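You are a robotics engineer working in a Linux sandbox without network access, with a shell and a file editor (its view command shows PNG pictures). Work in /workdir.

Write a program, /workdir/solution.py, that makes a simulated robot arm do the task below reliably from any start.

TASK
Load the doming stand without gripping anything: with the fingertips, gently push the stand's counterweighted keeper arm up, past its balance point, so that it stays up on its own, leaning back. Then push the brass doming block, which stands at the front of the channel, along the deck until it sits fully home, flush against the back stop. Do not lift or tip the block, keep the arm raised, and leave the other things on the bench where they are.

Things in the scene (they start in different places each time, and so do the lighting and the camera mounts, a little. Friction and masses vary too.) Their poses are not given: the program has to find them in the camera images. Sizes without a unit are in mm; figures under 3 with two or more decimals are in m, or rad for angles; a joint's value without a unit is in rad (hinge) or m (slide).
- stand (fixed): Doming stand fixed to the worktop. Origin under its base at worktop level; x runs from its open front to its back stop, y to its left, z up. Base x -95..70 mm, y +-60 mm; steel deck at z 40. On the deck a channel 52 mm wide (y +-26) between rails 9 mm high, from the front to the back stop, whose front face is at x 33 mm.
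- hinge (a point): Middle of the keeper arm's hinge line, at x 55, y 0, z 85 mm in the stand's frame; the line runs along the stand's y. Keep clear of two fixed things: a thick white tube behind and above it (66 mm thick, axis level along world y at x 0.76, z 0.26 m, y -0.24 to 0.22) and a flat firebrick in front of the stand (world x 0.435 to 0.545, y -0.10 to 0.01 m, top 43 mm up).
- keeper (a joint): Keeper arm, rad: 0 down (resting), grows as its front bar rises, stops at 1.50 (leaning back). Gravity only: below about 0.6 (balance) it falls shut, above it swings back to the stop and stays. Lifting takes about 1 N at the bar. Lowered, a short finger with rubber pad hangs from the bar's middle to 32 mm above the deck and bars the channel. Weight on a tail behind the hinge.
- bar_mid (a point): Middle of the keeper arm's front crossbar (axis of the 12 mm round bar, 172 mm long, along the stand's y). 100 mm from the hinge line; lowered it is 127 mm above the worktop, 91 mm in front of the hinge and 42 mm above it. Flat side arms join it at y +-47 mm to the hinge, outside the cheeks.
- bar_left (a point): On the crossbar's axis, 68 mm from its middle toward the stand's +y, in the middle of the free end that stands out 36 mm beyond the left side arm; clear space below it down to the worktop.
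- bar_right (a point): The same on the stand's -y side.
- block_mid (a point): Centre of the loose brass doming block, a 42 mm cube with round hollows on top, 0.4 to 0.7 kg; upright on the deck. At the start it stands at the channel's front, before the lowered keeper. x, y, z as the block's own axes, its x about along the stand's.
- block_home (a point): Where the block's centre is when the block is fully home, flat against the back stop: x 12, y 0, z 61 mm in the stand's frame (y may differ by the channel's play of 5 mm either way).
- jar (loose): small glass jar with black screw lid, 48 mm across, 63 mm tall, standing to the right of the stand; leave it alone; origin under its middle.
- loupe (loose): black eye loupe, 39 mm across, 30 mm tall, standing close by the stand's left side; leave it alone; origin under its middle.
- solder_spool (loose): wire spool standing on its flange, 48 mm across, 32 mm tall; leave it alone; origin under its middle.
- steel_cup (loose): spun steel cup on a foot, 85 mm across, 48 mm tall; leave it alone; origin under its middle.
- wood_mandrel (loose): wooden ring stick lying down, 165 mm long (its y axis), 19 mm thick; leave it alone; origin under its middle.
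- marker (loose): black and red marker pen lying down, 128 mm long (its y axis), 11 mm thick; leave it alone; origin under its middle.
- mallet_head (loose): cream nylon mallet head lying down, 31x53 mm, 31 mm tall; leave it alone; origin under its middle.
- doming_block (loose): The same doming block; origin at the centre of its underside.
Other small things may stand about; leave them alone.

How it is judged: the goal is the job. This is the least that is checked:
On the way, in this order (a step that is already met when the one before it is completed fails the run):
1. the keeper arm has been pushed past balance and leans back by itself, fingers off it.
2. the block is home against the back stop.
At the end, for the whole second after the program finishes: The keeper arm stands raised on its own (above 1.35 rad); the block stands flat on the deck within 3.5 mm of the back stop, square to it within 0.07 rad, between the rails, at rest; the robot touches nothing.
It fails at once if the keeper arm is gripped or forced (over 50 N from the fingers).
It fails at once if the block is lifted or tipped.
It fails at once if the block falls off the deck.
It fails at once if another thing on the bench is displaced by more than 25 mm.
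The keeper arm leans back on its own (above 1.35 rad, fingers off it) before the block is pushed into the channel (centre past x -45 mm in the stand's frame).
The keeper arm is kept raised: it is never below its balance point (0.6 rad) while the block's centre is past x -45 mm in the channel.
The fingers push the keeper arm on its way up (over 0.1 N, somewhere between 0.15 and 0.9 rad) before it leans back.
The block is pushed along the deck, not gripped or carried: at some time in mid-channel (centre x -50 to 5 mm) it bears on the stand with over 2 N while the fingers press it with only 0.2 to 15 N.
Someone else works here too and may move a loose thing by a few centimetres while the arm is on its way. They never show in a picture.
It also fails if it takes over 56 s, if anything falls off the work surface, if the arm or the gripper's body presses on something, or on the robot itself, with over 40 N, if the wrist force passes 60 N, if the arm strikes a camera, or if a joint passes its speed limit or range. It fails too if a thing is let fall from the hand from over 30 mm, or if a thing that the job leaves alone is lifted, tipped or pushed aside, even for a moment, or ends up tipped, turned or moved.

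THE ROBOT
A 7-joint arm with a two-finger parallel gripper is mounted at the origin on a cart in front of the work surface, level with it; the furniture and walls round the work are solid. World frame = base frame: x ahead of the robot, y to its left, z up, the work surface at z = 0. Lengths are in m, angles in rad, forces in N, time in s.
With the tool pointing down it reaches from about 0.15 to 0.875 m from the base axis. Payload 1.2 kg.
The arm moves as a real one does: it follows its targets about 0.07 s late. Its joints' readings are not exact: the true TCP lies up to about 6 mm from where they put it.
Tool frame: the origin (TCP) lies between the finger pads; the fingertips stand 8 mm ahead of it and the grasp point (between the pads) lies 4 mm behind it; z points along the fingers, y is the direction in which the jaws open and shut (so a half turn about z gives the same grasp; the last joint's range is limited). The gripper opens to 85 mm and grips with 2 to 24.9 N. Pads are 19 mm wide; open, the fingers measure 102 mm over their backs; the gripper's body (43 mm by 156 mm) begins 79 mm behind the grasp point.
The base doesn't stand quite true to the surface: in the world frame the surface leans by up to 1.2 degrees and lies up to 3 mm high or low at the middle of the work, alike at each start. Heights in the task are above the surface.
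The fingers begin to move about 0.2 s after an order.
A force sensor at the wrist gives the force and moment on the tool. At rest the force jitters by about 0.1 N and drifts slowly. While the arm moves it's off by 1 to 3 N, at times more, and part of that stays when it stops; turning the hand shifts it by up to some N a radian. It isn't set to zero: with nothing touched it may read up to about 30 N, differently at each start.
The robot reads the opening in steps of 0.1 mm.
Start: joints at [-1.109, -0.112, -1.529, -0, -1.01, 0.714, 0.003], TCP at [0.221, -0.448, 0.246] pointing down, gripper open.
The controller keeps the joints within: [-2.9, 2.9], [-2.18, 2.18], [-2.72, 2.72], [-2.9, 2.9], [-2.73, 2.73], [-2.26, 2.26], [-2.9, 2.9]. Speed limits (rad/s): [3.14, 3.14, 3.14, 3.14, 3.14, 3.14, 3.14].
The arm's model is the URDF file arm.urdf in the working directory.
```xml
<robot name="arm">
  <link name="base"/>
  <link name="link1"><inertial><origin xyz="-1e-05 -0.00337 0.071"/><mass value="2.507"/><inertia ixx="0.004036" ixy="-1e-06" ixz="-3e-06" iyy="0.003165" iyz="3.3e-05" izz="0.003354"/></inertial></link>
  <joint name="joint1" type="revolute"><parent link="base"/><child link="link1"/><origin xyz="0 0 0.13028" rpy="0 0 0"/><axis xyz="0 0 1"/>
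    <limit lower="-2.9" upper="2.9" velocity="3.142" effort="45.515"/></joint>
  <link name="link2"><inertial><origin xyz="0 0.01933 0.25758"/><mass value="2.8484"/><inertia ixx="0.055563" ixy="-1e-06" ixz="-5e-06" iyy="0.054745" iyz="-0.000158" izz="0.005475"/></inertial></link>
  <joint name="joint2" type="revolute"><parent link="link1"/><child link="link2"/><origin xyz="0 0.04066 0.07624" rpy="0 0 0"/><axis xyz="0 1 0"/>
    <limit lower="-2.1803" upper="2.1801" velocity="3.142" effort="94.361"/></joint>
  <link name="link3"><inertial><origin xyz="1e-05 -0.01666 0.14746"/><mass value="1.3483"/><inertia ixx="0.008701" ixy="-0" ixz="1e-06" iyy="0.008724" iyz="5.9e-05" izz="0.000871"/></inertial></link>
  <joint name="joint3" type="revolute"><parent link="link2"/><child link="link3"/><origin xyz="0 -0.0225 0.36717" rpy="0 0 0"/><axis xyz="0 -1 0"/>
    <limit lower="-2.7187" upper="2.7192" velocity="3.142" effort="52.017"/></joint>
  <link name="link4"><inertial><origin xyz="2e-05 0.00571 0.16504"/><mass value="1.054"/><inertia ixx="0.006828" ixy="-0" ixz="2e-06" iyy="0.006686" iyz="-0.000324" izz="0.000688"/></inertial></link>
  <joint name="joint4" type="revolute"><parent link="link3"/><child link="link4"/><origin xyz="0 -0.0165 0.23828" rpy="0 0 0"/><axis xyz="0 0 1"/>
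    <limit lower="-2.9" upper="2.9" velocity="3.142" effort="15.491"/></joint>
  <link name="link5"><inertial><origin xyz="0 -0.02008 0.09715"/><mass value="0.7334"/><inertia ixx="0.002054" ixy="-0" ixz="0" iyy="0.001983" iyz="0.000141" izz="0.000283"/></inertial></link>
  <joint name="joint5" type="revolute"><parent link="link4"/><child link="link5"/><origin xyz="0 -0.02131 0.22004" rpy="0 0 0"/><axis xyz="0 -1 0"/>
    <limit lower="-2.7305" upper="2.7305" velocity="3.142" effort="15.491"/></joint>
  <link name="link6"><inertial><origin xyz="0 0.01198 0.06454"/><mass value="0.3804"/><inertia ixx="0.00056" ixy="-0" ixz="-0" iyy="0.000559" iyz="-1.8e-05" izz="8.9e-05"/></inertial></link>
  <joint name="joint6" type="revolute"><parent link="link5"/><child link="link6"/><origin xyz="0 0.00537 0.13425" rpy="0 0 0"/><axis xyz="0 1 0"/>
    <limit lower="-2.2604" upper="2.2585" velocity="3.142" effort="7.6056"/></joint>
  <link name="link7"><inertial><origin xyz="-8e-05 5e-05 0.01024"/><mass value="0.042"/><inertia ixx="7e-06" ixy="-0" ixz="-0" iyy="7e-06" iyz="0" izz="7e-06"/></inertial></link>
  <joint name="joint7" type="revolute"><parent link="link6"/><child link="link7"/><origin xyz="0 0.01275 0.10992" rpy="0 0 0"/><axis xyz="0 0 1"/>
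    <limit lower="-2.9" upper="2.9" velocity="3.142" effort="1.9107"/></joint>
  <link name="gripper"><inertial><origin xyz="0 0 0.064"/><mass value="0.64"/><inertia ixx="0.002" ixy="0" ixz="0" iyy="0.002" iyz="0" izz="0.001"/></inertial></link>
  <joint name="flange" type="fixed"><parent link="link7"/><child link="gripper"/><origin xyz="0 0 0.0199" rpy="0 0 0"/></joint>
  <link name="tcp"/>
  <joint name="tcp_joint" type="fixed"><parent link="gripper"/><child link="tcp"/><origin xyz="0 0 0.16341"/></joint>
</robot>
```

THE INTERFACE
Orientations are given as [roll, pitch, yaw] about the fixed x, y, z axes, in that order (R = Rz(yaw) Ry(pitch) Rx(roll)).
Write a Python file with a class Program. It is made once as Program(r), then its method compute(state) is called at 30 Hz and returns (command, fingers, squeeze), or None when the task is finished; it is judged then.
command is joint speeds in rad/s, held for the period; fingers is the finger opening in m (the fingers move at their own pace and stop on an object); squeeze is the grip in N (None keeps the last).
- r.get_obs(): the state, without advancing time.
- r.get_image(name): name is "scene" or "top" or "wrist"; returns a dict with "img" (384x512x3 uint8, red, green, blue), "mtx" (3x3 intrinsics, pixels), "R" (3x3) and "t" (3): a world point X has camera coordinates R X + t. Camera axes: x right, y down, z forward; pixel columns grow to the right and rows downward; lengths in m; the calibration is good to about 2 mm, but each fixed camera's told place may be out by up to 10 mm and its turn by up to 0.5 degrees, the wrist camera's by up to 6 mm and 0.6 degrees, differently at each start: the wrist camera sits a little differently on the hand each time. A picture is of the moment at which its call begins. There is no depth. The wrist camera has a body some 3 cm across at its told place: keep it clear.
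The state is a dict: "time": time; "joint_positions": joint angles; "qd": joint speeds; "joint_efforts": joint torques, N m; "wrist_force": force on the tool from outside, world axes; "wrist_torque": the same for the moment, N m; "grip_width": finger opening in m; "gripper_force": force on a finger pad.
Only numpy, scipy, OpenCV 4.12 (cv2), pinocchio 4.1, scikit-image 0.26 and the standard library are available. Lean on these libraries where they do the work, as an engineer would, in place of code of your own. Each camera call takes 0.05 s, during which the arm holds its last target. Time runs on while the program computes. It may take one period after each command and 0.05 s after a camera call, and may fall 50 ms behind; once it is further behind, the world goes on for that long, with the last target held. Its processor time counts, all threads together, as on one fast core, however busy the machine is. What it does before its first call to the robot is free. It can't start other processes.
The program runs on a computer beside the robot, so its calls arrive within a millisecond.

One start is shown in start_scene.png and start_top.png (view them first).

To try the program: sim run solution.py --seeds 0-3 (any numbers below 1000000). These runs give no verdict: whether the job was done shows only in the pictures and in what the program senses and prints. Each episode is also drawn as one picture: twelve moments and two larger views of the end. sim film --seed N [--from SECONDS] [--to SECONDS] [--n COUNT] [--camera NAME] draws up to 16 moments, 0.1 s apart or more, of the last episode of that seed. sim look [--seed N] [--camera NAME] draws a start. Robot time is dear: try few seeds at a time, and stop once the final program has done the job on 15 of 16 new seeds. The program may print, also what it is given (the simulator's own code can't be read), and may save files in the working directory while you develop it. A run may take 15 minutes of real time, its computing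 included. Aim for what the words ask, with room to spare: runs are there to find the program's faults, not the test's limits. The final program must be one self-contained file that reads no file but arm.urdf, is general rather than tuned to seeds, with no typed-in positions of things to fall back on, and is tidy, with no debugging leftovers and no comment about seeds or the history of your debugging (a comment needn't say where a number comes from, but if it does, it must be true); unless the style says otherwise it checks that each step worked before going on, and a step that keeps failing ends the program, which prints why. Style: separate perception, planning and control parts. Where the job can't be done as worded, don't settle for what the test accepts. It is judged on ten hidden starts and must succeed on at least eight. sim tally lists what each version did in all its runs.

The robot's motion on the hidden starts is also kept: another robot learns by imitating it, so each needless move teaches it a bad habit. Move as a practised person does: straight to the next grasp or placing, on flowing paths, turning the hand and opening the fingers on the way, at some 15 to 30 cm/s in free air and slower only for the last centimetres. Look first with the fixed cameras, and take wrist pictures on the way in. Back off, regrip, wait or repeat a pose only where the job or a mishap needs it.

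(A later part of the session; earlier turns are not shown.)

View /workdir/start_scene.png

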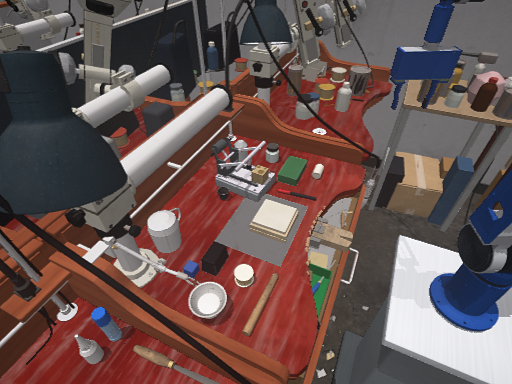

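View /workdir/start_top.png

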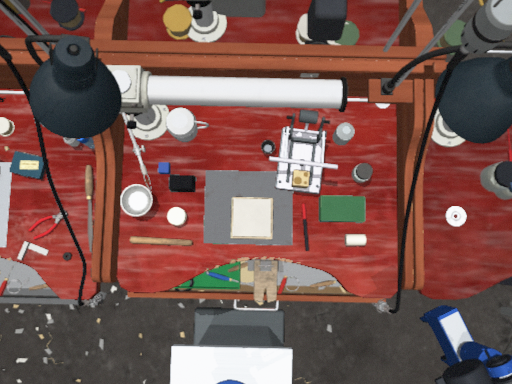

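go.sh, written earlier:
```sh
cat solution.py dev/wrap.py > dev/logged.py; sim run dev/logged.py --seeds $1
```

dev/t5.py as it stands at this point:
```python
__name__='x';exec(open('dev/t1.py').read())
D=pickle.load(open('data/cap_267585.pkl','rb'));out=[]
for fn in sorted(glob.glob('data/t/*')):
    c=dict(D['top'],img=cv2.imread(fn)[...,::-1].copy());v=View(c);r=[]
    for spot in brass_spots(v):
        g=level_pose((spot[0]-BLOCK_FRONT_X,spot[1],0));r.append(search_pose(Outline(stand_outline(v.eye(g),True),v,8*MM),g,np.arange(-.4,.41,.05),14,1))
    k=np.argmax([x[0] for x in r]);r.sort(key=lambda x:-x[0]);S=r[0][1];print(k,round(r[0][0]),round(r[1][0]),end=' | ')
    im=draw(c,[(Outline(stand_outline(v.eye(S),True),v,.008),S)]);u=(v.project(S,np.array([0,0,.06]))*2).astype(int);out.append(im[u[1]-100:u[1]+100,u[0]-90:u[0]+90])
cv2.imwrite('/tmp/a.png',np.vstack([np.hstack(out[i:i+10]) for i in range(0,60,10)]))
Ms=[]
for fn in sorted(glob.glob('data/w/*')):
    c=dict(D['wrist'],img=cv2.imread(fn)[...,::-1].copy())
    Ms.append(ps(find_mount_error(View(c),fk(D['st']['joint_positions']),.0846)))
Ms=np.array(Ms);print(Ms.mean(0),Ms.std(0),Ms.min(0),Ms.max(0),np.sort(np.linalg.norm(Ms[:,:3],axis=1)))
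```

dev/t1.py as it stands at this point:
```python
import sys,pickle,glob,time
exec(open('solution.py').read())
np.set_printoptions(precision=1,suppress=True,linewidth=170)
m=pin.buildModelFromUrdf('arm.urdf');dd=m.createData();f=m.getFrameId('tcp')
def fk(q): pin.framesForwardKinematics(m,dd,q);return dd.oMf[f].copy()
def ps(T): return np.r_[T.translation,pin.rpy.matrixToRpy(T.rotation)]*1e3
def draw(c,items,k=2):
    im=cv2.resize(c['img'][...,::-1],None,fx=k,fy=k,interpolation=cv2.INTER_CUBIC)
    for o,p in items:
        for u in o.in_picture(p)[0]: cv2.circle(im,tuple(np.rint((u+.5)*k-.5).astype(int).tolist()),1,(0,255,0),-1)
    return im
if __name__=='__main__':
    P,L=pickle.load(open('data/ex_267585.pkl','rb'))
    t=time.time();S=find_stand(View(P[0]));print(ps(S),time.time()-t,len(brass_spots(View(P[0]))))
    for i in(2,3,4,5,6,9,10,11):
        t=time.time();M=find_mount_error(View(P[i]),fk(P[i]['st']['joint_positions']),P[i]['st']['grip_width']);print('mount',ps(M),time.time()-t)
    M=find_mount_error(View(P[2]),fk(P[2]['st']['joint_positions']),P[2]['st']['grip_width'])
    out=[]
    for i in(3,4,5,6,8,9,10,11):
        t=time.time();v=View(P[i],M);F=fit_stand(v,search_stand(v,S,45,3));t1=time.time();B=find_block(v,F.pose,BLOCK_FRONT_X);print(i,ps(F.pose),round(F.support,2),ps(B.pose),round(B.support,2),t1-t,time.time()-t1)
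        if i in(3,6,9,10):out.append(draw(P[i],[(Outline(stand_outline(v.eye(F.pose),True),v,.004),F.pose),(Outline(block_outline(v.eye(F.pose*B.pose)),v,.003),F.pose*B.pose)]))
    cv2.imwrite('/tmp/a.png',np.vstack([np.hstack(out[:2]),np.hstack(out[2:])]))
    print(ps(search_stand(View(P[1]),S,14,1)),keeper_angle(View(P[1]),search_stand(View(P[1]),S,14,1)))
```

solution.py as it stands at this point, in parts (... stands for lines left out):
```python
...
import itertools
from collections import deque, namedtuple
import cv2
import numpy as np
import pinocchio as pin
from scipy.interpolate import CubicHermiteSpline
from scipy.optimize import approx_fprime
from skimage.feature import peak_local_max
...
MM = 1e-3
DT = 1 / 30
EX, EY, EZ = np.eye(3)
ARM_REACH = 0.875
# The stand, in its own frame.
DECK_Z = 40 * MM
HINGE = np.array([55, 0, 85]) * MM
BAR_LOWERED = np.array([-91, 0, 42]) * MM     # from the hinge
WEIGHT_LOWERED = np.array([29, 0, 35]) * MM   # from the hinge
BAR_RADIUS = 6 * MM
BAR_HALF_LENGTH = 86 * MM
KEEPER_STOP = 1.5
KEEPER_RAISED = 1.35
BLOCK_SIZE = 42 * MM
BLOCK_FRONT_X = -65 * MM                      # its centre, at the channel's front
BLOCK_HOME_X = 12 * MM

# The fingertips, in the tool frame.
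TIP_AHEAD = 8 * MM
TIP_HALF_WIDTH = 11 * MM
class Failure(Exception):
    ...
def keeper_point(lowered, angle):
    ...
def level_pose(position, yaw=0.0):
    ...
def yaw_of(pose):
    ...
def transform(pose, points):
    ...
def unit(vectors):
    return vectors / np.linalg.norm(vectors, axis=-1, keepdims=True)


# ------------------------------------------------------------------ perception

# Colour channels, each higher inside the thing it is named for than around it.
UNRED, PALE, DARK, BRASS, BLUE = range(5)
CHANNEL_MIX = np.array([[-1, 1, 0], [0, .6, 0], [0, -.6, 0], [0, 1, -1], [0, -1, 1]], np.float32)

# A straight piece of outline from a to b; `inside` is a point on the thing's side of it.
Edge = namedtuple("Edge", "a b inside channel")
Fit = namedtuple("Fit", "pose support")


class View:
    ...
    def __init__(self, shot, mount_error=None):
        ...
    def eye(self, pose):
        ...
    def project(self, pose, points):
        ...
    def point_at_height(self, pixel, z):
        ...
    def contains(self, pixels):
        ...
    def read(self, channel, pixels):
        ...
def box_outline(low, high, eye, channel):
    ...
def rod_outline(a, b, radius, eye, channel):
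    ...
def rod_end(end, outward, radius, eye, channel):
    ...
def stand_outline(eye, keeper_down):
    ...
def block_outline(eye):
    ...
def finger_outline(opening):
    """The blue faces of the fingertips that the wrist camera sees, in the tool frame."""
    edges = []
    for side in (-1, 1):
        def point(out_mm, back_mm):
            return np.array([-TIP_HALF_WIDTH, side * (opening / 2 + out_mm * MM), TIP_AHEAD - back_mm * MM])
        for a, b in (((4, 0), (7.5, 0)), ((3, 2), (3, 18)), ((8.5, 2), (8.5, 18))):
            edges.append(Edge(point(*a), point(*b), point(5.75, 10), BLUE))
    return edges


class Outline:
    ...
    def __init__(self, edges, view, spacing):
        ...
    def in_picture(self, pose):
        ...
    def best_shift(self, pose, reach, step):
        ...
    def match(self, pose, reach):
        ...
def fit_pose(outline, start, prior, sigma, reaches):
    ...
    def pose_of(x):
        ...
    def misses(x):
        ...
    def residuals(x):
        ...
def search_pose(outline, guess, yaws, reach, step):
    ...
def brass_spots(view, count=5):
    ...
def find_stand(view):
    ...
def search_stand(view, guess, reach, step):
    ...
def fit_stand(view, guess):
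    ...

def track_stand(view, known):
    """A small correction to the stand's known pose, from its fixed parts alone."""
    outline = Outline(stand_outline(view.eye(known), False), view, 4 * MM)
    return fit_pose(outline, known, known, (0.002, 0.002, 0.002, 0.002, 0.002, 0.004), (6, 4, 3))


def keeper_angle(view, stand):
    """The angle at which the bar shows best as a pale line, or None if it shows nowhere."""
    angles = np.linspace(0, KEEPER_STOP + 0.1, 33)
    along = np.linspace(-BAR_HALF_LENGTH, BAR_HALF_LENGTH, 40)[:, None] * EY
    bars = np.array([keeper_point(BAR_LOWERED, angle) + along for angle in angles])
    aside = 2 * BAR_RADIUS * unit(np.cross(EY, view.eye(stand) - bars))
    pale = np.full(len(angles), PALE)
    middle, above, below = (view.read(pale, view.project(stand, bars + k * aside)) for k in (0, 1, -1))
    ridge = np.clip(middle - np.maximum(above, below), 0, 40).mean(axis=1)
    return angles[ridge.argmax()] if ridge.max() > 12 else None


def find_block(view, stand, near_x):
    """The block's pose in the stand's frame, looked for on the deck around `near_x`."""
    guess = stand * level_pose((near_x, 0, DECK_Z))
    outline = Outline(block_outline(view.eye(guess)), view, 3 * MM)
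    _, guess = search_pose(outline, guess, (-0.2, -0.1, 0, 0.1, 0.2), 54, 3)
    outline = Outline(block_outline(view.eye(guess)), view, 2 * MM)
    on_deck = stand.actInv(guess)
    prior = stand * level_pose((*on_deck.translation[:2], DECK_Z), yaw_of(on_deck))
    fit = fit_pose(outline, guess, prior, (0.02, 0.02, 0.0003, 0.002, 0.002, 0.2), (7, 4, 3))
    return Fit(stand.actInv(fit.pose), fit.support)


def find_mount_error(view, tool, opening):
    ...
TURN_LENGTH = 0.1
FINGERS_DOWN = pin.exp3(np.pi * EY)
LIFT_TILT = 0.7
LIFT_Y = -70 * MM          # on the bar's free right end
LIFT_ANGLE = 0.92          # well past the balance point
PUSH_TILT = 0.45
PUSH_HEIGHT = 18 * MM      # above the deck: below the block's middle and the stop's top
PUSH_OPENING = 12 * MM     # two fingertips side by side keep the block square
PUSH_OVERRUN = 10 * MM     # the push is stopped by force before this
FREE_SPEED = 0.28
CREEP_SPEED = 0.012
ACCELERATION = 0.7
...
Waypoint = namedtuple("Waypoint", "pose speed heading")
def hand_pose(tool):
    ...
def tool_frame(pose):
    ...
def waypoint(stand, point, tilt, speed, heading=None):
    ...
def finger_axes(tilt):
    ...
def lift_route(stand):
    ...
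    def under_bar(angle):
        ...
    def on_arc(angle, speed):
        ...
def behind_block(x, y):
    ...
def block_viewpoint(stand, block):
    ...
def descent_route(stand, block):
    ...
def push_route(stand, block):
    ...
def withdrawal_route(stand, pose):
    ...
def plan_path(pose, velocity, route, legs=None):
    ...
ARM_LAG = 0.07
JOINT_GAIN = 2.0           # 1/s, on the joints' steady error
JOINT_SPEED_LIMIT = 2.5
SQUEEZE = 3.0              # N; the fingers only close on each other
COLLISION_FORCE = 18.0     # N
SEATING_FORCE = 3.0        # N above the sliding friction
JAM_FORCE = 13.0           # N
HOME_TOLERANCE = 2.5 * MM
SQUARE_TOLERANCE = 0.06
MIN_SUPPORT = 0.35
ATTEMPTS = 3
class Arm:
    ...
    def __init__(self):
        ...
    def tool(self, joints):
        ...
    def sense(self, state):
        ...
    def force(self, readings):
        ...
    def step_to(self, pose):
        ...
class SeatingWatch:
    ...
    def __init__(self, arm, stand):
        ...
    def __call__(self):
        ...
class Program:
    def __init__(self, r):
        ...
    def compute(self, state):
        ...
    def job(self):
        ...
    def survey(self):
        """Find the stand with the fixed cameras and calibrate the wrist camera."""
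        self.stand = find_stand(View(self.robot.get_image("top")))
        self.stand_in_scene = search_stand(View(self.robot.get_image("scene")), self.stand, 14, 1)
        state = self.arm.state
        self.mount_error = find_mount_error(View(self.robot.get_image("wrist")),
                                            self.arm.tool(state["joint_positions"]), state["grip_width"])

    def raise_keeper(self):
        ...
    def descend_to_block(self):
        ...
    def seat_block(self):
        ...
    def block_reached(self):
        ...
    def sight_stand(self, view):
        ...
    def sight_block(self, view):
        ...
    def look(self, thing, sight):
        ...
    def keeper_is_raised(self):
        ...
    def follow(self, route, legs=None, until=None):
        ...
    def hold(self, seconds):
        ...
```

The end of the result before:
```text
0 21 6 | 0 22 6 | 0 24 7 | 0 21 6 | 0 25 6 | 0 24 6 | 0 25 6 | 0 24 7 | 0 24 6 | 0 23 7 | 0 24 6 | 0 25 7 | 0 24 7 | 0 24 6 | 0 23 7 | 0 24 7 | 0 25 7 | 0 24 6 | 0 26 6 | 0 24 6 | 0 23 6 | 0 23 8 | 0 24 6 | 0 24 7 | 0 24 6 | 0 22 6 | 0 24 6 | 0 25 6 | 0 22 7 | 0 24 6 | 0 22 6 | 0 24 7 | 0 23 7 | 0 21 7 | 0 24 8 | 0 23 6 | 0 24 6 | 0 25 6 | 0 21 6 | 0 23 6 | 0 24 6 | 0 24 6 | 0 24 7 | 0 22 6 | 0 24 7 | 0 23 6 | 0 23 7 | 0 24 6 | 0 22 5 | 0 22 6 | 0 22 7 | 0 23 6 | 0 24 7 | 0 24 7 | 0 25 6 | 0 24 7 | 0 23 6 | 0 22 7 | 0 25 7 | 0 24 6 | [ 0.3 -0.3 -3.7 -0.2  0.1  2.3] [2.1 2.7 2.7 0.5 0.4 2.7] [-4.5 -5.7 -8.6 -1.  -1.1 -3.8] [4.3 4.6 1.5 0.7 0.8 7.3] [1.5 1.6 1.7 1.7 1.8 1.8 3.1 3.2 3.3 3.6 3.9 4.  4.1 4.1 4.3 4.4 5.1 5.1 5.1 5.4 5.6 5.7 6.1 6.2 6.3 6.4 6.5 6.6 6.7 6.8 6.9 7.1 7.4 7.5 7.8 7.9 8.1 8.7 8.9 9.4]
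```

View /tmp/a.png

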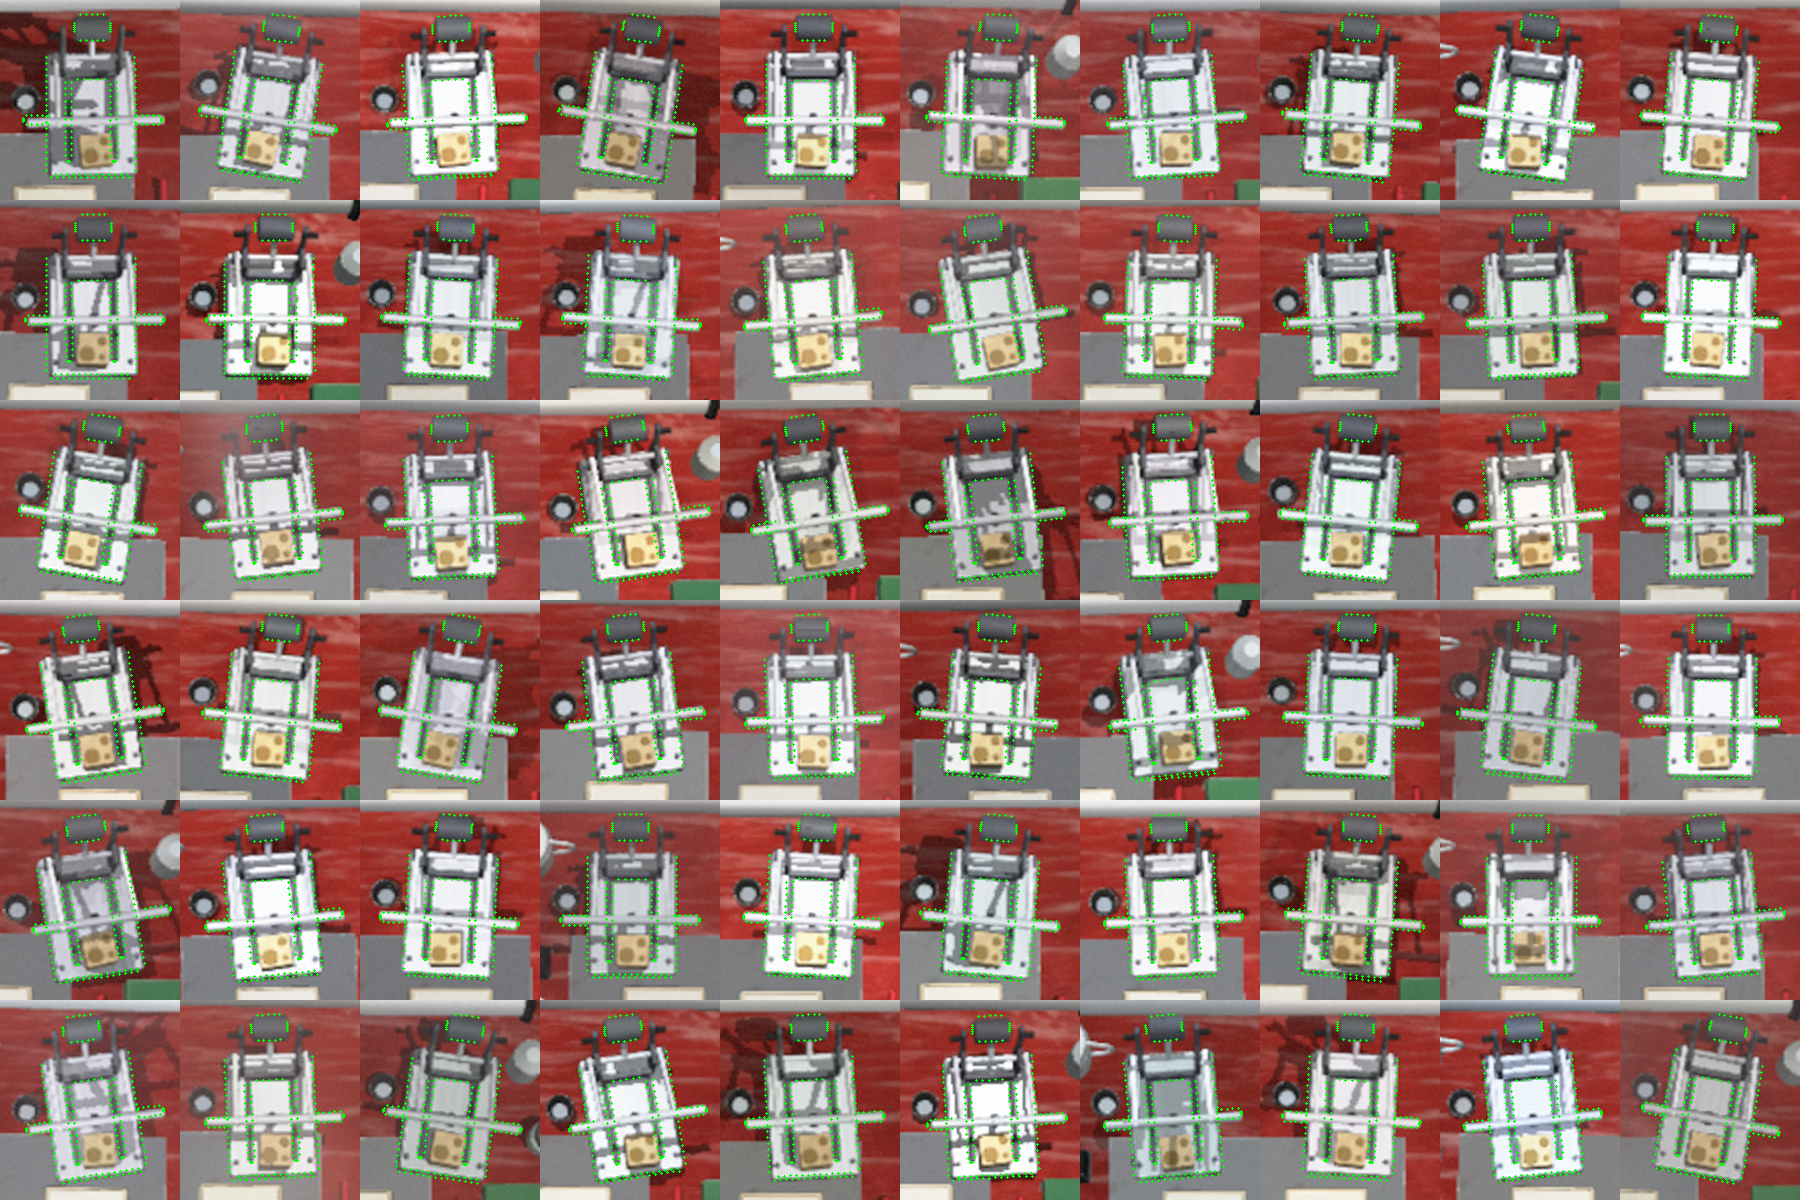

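```bash
cd /workdir; cat > dev/t6.py <<'E'
__name__='x';exec(open('dev/t1.py').read())
from scipy.optimize import least_squares
D=pickle.load(open('data/cap_267585.pkl','rb'));P,L=pickle.load(open('data/ex_267585.pkl','rb'))
S=[(dict(D['wrist'],img=cv2.imread(fn)[...,::-1].copy(),st=D['st']),i) for i,fn in enumerate(sorted(glob.glob('data/w/*')))]+[(P[i],40) for i in(2,4,6,9,10,11)]
def model(g,w):
    i0,i1,o0,o1,x0,x1=g;E=[]
    for s in(-1,1):
        def pt(o,b):return np.array([-(x0+(x1-x0)*b/18),s*(w*500+o),8-b])*MM
        for a,b in(((4,0),(7,0)),((i0,2),(i1,18)),((o0,2),(o1,18))):E.append(Edge(pt(*a),pt(*b),pt(5.5,10),BLUE))
    return E
def pts(E,n=8):
    a,b=np.array([e.a for e in E]),np.array([e.b for e in E]);return (a[:,None]+((np.arange(n)+.5)/n)[:,None]*(b-a)[:,None]).reshape(-1,3)
g0=np.array([3,3,8.5,8.5,11,11.]);obs=[];X=np.zeros((41,6))
for c,k in S:
    T=fk(c['st']['joint_positions']);w=c['st']['grip_width'];M=find_mount_error(View(c),T,w);v=View(c,M);X[k]=ps(M)
    E=model(g0,w);o=Outline(E,v,1);o.points=pts(E);o.edge=np.repeat(np.arange(6),8);o.channel=np.full(48,BLUE)
    p,f_,n,_=o.match(T,5);obs.append((k,w,T.actInv(View(c).camera),[np.argmin(np.abs(o.points-q).sum(1)) for q in p],f_,n))
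K=D['wrist']['mtx']
for zero,fixx in((0,0),(0,1),(1,0),(1,1)):
  def res(z):
    g=z[:6];X=z[6:].reshape(-1,6);r=[];ca={}
    for k,w,C,i,f_,n in obs:
        if w not in ca:ca[w]=pts(model(g,w))
        q=transform((C*pin.SE3(pin.exp3(X[k,3:]*1e-3),X[k,:3]*1e-3)).inverse(),ca[w][i])@K.T;r.append(np.sum((q[:,:2]/q[:,2:]-f_)*n,1)*2)
    return np.concatenate(r+[(X/[3,3,3 if zero else 300,4,4,4]).ravel(),[(g[4]-g[5])*(30 if fixx else .1)]])
  s=least_squares(res,np.r_[g0,X.ravel()],max_nfev=10);Y=s.x[6:].reshape(-1,6);print(zero,fixx,s.x[:6].round(2).tolist(),s.cost,Y.mean(0),Y.std(0),Y[40])
E
python3 dev/t6.py
```

```text
0 0 [2.62, 2.77, 8.22, 8.27, 10.82, 10.6] 331.6412710716897 [ 0.2  0.  -2.5 -0.   0.1  3.4] [2.2 2.7 2.8 1.  1.7 4. ] [-3.  -3.6 -1.5  3.   7.5  8.5]
0 1 [2.68, 2.71, 8.28, 8.21, 10.77, 10.76] 332.439869193274 [ 0.2  0.  -2.8 -0.1  0.2  3.4] [2.2 2.7 2.8 1.1 1.7 4. ] [-3.  -3.5 -1.7  3.2  7.5  8.5]
1 0 [2.51, 2.82, 8.09, 8.34, 10.28, 9.75] 359.5108156130501 [ 0.3  0.6 -1.8 -0.2  0.   3.4] [2.2 2.7 2.8 1.  1.7 4. ] [-3.  -3.1 -0.8  2.3  7.4  8.5]
1 1 [2.64, 2.68, 8.24, 8.18, 9.97, 9.95] 364.9293251713041 [ 0.2  0.7 -2.4 -0.5  0.2  3.4] [2.2 2.7 2.8 1.1 1.7 4. ] [-3.  -2.8 -1.3  2.9  7.5  8.5]
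```

```bash
cd /workdir; sed -i 's/(((4, 0), (7.5, 0)), ((3, 2), (3, 18)), ((8.5, 2), (8.5, 18)))/(((4, 0), (7, 0)), ((2.7, 2), (2.7, 18)), ((8.25, 2), (8.25, 18)))/; s/point(5.75, 10)/point(5.5, 10)/' solution.py; for s in 45 58 60 64; do sh dev/go.sh $s; done
```

```text
seed 45: ran (10.92 s)
  peaks (forces smoothed over 0.04 s; joint_speed as a share of its limit): {'wrist_N': 8.65, 'joint_speed': 0.26}
  printed:
    id 475572 top [666.1 -94.6   0.    0.   -0.  100. ] scene [656.2 -80.4   0.    0.   -0.   50. ] mount [ 0.1 -3.3 -5.   0.2 -0.1  1.3]
    2.12 stand [657.6 -78.9  -2.1  12.   -5.1 105.7] 0.51
    2.63 stand [656.9 -79.5  -1.7  11.5  -0.7 101.3] 0.58
    5.68 stand [656.5 -80.3  -4.6  11.7  -0.9 101.4] block -65.0 [-66.6   1.7  40.1   0.1   0.3   5.2] 0.97
     keeper 1.55
    9.52 stand [655.7 -80.5  -5.3  12.3  -0.9 100.9] block 11.7 [12.6  1.3 40.1 -0.   0.2 14.4] 0.89
     keeper 1.55
    The block is -0.6 mm from the back stop and 0.014 rad off square.
    Done: the keeper stands raised and the block is home.
seed 45 drawn, picture: /workdir/pics/film_5_45.png
1 run
seed 58: ran (11.15 s)
  peaks (forces smoothed over 0.04 s; joint_speed as a share of its limit): {'wrist_N': 9.44, 'joint_speed': 0.23}
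  printed:
    id 778225 top [ 658.1  -27.4    0.     0.     0.  -100. ] scene [ 650.6  -26.4    0.     0.     0.  -100. ] mount [ 1.8  2.  -1.6 -0.4  0.4  5.3]
    2.32 stand [651.6 -16.8  -4.9  13.2  12.8 -97.7] 0.51
    2.83 stand [ 651.1  -17.8   -4.1   11.5   14.7 -101.6] 0.52
    5.88 stand [ 651.   -18.7   -4.8   10.8   14.5 -104.2] block -65.0 [-65.2  -2.5  40.    0.   -0.4 -65.4] 0.94
     keeper 1.5
    9.75 stand [ 650.9  -18.6   -4.6   10.5   14.6 -104.4] block 12.4 [12.3  0.4 40.1  0.1 -0.3  7.8] 0.77
     keeper 1.5
    The block is -0.3 mm from the back stop and 0.008 rad off square.
    Done: the keeper stands raised and the block is home.
seed 58 drawn, picture: /workdir/pics/film_6_58.png
1 run
seed 60: ran (10.82 s)
  peaks (forces smoothed over 0.04 s; joint_speed as a share of its limit): {'wrist_N': 8.63, 'joint_speed': 0.35}
  printed:
    id 389937 top [ 664.3 -178.2   -0.     0.    -0.   150. ] scene [ 650.5 -172.4   -0.     0.    -0.   200. ] mount [-3.6  3.7 -2.7 -0.8 -0.6 -0.6]
    1.95 stand [ 657.7 -166.6   -2.9   20.4  -10.8  166.6] 0.64
    2.47 stand [ 656.2 -168.5   -1.6    7.1  -10.5  162. ] 0.64
    5.48 stand [ 653.3 -169.2   -4.8    7.6  -10.6  161. ] block -65.0 [-64.2   0.1  40.   -0.   -0.1  62.2] 0.96
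     keeper 1.5
    9.42 stand [ 653.2 -169.7   -5.5    8.5  -10.3  161.3] block 12.9 [13.3 -2.4 40.3  0.2  0.4 -9.3] 0.93
     keeper 1.5
    The block is -1.3 mm from the back stop and -0.009 rad off square.
    Done: the keeper stands raised and the block is home.
seed 60 drawn, picture: /workdir/pics/film_7_60.png
1 run
seed 64: ran (10.98 s)
  peaks (forces smoothed over 0.04 s; joint_speed as a share of its limit): {'wrist_N': 9.43, 'joint_speed': 0.18}
  printed:
    id 191688 top [669.5 -80.2  -0.    0.    0.  -50. ] scene [656.  -81.8  -0.    0.    0.  -50. ] mount [ 1.8  0.8 -5.9 -0.4  0.6  6.3]
    2.15 stand [660.2 -79.5  -3.6  15.3   8.4 -61.7] 0.52
    2.63 stand [660.3 -80.4  -2.9  14.    6.  -60.9] 0.55
    5.72 stand [660.  -81.2  -6.   13.9   5.9 -63. ] block -65.0 [-64.6  -2.5  40.    0.2   0.1  13.5] 0.85
     keeper 1.4000000000000001
    9.58 stand [660.  -81.4  -6.3  14.    6.1 -63.4] block 12.6 [13.  -1.2 40.1 -0.   0.  -4.3] 0.49
     keeper 1.4000000000000001
    The block is -1.0 mm from the back stop and -0.004 rad off square.
    Done: the keeper stands raised and the block is home.
seed 64 drawn, picture: /workdir/pics/film_8_64.png
1 run
```

```bash
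cd /workdir; cat > dev/t7.py <<'E'
__name__='x';exec(open('dev/t1.py').read())
rows=[]
for id in sys.argv[1:]:
    P,L=pickle.load(open(f'data/run_{id}.pkl','rb'))
    S=find_stand(View(P[0]));Ss=search_stand(View(P[1]),S,14,1);M=find_mount_error(View(P[2]),fk(P[2]['st']['joint_positions']),P[2]['st']['grip_width'])
    W=[c for c in P[3:] if c['name']=='wrist'];C=[c for c in P[3:] if c['name']=='scene'];row=[]
    for i,c in enumerate(W[:4]):
        v=View(c,M)
        if i<2:F=fit_stand(v,search_stand(v,S,45,3));S=F.pose;it=[]
        else:F=track_stand(v,S);S=F.pose;B=find_block(v,S,(-.065,.012)[i-2]);it=[(Outline(block_outline(v.eye(S*B.pose)),v,.003),S*B.pose)];print(ps(B.pose),B.support)
        print(ps(S),F.support)
        row.append(draw(c,it+[(Outline(stand_outline(v.eye(S),i<2),v,.004),S)],1.25)[:,60:460])
    v=View(C[0]);im=draw(C[0],[(Outline(stand_outline(v.eye(Ss),False),v,.008),Ss)],6)
    for a in(1.35,1.5):
        for y in(-.086,.086):cv2.circle(im,tuple(((v.project(Ss,keeper_point(BAR_LOWERED,a)+y*EY)+.5)*6).astype(int).tolist()),3,(255,0,0),-1)
    u=(v.project(Ss,np.array([.03,0,.11]))*6).astype(int);row.append(im[u[1]-240:u[1]+240,u[0]-220:u[0]+220]);rows.append(np.hstack(row));print(keeper_angle(v,Ss))
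cv2.imwrite('/tmp/a.png',np.vstack(rows))
E
python3 dev/t7.py 191688 475572 778225 389937
```

View /tmp/a.png

```text
[660.2 -79.5  -3.7  15.5   8.9 -61.5] 0.525
[660.3 -80.3  -3.   14.1   6.1 -60.7] 0.5539033457249071
[-64.6  -2.5  40.    0.2   0.1  13.7] 0.8461538461538461
[660.  -81.2  -6.   13.9   5.9 -63. ] 0.8087649402390438
[13.  -1.2 40.1 -0.   0.  -4.6] 0.49074074074074076
[660.  -81.4  -6.3  14.    6.1 -63.4] 0.7593360995850622
1.4000000000000001
[657.7 -78.9  -2.1  12.   -5.7 105.9] 0.5142857142857142
[657.  -79.5  -1.7  11.4  -1.1 101.2] 0.5851851851851851
[-66.6   1.7  40.1   0.1   0.3   5.3] 0.9711538461538461
[656.5 -80.3  -4.6  11.6  -1.3 101.4] 0.7911646586345381
[12.6  1.3 40.1 -0.   0.2 13.7] 0.8888888888888888
[655.7 -80.5  -5.3  12.2  -1.3 100.9] 0.8060344827586207
1.55
[651.6 -16.8  -5.   13.4  13.4 -97.7] 0.5107142857142857
[ 651.   -17.8   -4.1   11.5   14.9 -101.7] 0.5241635687732342
[-65.2  -2.5  40.    0.   -0.4 -65.5] 0.9523809523809523
[ 651.   -18.7   -4.8   10.8   14.8 -104.3] 0.736
[12.3  0.4 40.1  0.1 -0.3  7.9] 0.7777777777777778
[ 650.9  -18.6   -4.7   10.5   14.8 -104.4] 0.691358024691358
1.5
[ 657.7 -166.6   -2.9   20.5  -10.2  167. ] 0.6357142857142857
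[ 656.2 -168.5   -1.6    7.1  -10.6  162. ] 0.6404494382022472
[-64.2   0.1  40.   -0.   -0.1  62.3] 0.9611650485436893
[ 653.3 -169.2   -4.8    7.7  -10.6  160.9] 0.8387096774193549
[13.3 -2.3 40.3  0.2  0.4 -9.1] 0.9259259259259259
[ 653.2 -169.7   -5.4    8.6  -10.3  161.3] 0.7705627705627706
1.5
```

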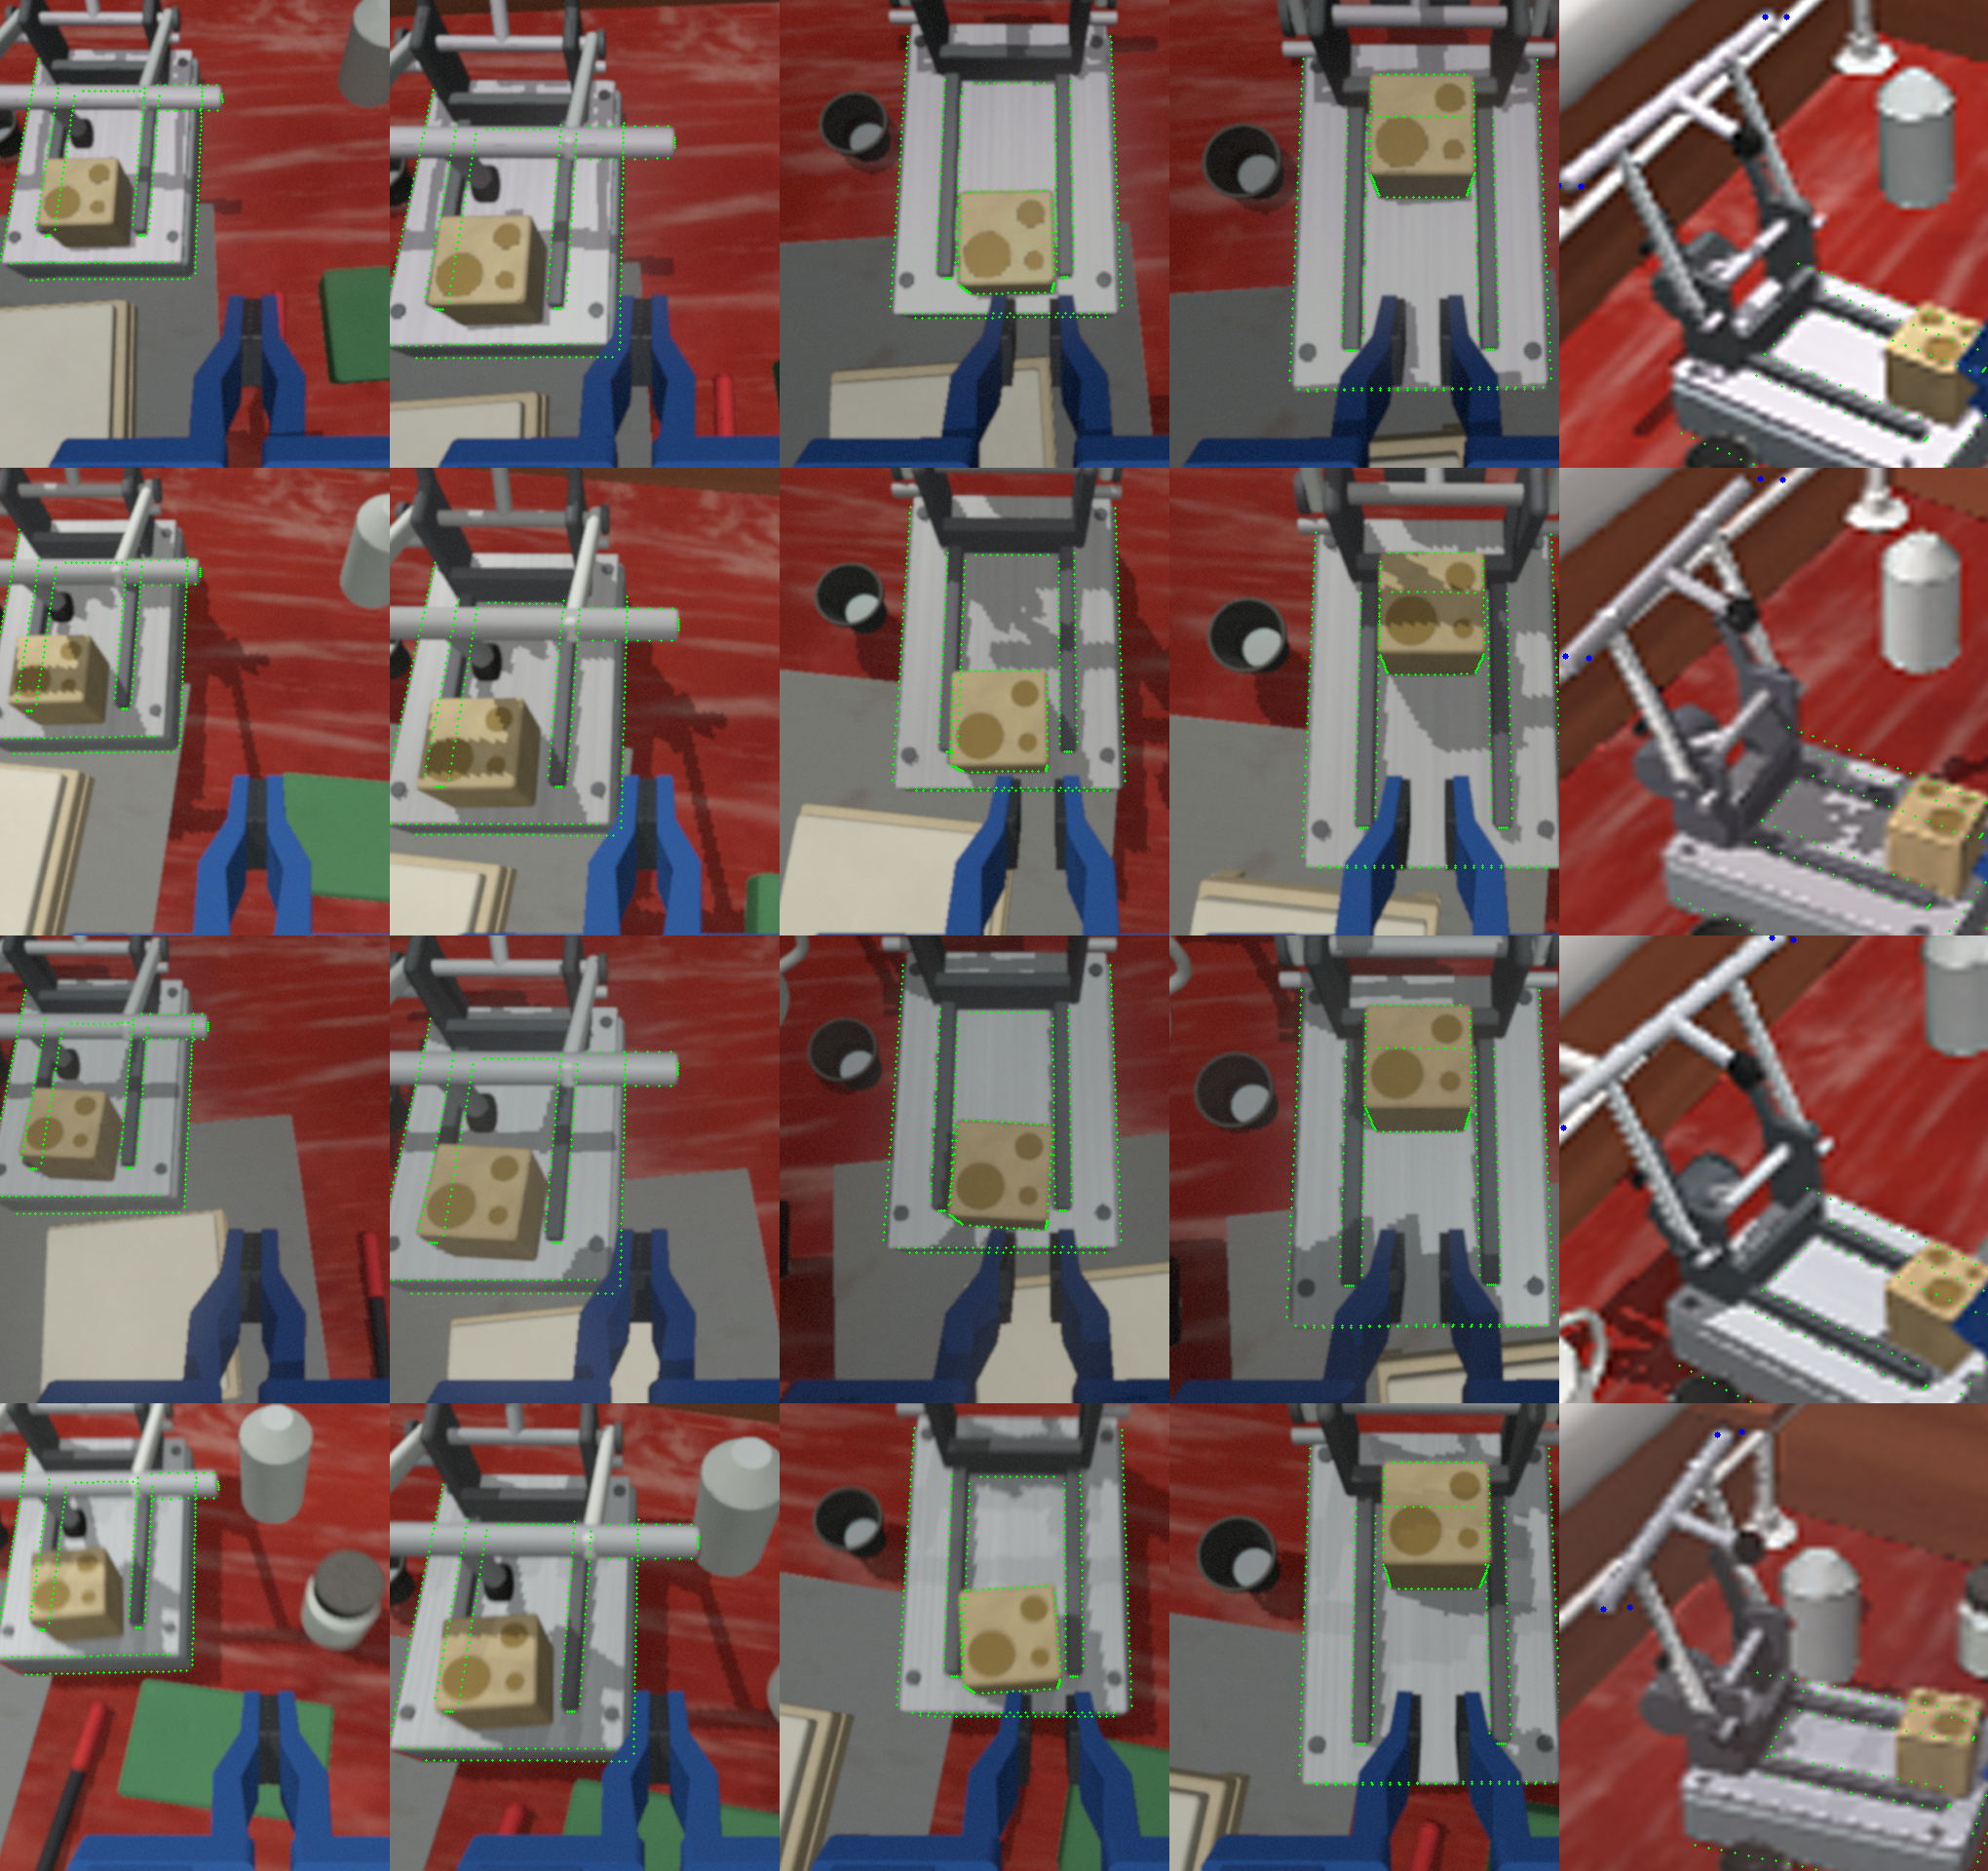

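```bash
cd /workdir; python3 - <<'E'
s=open('solution.py').read()
a=s.index('def keeper_angle');b=s.index('def find_block')
s=s[:a]+'''def find_stand_in_scene(view, guess):
    """The stand's pose as the scene camera has it, that camera's own errors included."""
    rough = search_stand(view, guess, 14, 1)
    outline = Outline(stand_outline(view.eye(rough), True), view, 4 * MM)
    return fit_pose(outline, rough, rough, (0.005, 0.005, 0.002, 0.01, 0.01, 0.04), (3, 2)).pose


def keeper_angle(view, stand):
    """The angle of a keeper past its balance point, or None if it does not show there.

    Its side arms and finger are looked for as pale lines; the bar is not, as it
    lines up with a white rod behind the stand.
    """
    members = [(0.45 * BAR_LOWERED + y * EY, 0.92 * BAR_LOWERED + y * EY) for y in (-SIDE_ARM_Y, SIDE_ARM_Y)]
    members.append((BAR_LOWERED - 12 * MM * EZ, BAR_LOWERED - 40 * MM * EZ))
    angles = np.arange(KEEPER_BALANCE, KEEPER_STOP + 0.15, 0.025)
    ends = view.project(stand, np.array([[[keeper_point(end, angle) for end in member] for member in members]
                                         for angle in angles]))
    a, b = ends[:, :, :1], ends[:, :, 1:]
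    lines = a + np.linspace(0, 1, 12)[:, None] * (b - a)
    aside = 3 * unit((b - a)[..., ::-1] * (1, -1))
    pale = np.full(len(angles), PALE)
    middle, left, right = (view.read(pale, (lines + k * aside).reshape(len(angles), -1, 2)) for k in (0, 1, -1))
    ridge = np.clip(middle - np.maximum(left, right), 0, 40).mean(axis=1)
    return angles[ridge.argmax()] if ridge.max() > 12 else None


'''+s[b:]
s=s.replace('KEEPER_STOP = 1.5\n','SIDE_ARM_Y = 47 * MM\nKEEPER_BALANCE = 0.6\nKEEPER_STOP = 1.5\n').replace('[0, 1, -1], [0, -1, 1]]','[.5, .5, -1], [0, -1, 1]]')
s=s.replace('search_stand(View(self.robot.get_image("scene")), self.stand, 14, 1)','find_stand_in_scene(View(self.robot.get_image("scene")), self.stand)')
open('solution.py','w').write(s)
E
cat > dev/t8.py <<'E'
__name__='x';exec(open('dev/t1.py').read())
src=open('solution.py').read();a=src.index('def keeper_angle');b=src.index('def find_block')
exec(src[a:b].replace('return angles[ridge.argmax()] if ridge.max() > 12 else None','return round(float(angles[ridge.argmax()]),2),round(float(ridge.max()),1)'))
for fn in sorted(glob.glob('data/run_*')):
    P,L=pickle.load(open(fn,'rb'))
    S=find_stand(View(P[0]));Ss=find_stand_in_scene(View(P[1]),S);M=find_mount_error(View(P[2]),fk(P[2]['st']['joint_positions']),P[2]['st']['grip_width'])
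    W=[c for c in P[3:] if c['name']=='wrist'];sup=[]
    for i,c in enumerate(W[:4]):
        v=View(c,M)
        if i<2:
            F=fit_stand(v,search_stand(v,S,45,3));S=F.pose;sup.append(F.support)
            if i==0: bad=[fit_stand(v,S*level_pose(np.array(d)*MM)).support for d in((15,0,0),(0,15,0),(0,-15,0),(-20,20,0))]
        else:
            F=track_stand(v,S);S=F.pose;Bs=[find_block(v,S,(-.065,.012)[i-2]+d) for d in(0,-.02,.02)];sup+=[min(B.support for B in Bs),np.ptp([ps(B.pose)[0] for B in Bs])]
    print(fn[9:],[keeper_angle(View(c),Ss) for c in P if c['name']=='scene'],np.round(sup,2).tolist(),np.round(bad,2).tolist(),ps(Bs[0].pose)[[0,1,5]])
E
python3 dev/t8.py
```

```text
191688.pkl [(0.7, 4.2), (1.5, 27.1), (1.5, 27.2)] [0.52, 0.55, 0.96, 0.02, 0.54, 0.0] [0.36, 0.23, 0.21, 0.06] [13.  -1.2 -4.9]
267585.pkl [(0.6, 2.9), (1.48, 34.3), (1.48, 34.3)] [0.55, 0.58, 1.0, 0.0, 0.85, 0.0] [0.4, 0.2, 0.21, 0.14] [13.   0.9 -2.3]
389937.pkl [(1.1, 10.7), (1.5, 23.6), (1.5, 23.6)] [0.64, 0.64, 0.94, 0.01, 0.93, 0.01] [0.45, 0.21, 0.29, 0.1] [13.3 -2.2 -2.4]
475572.pkl [(0.6, 7.5), (1.58, 25.3), (1.58, 25.3)] [0.51, 0.59, 0.96, 0.0, 0.89, 0.01] [0.39, 0.18, 0.22, 0.12] [12.6  1.4 14.2]
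778225.pkl [(0.7, 5.1), (1.5, 37.4), (1.5, 37.4)] [0.51, 0.52, 0.91, 0.13, 0.91, 0.0] [0.37, 0.18, 0.14, 0.11] [12.3  0.4  8.4]
```

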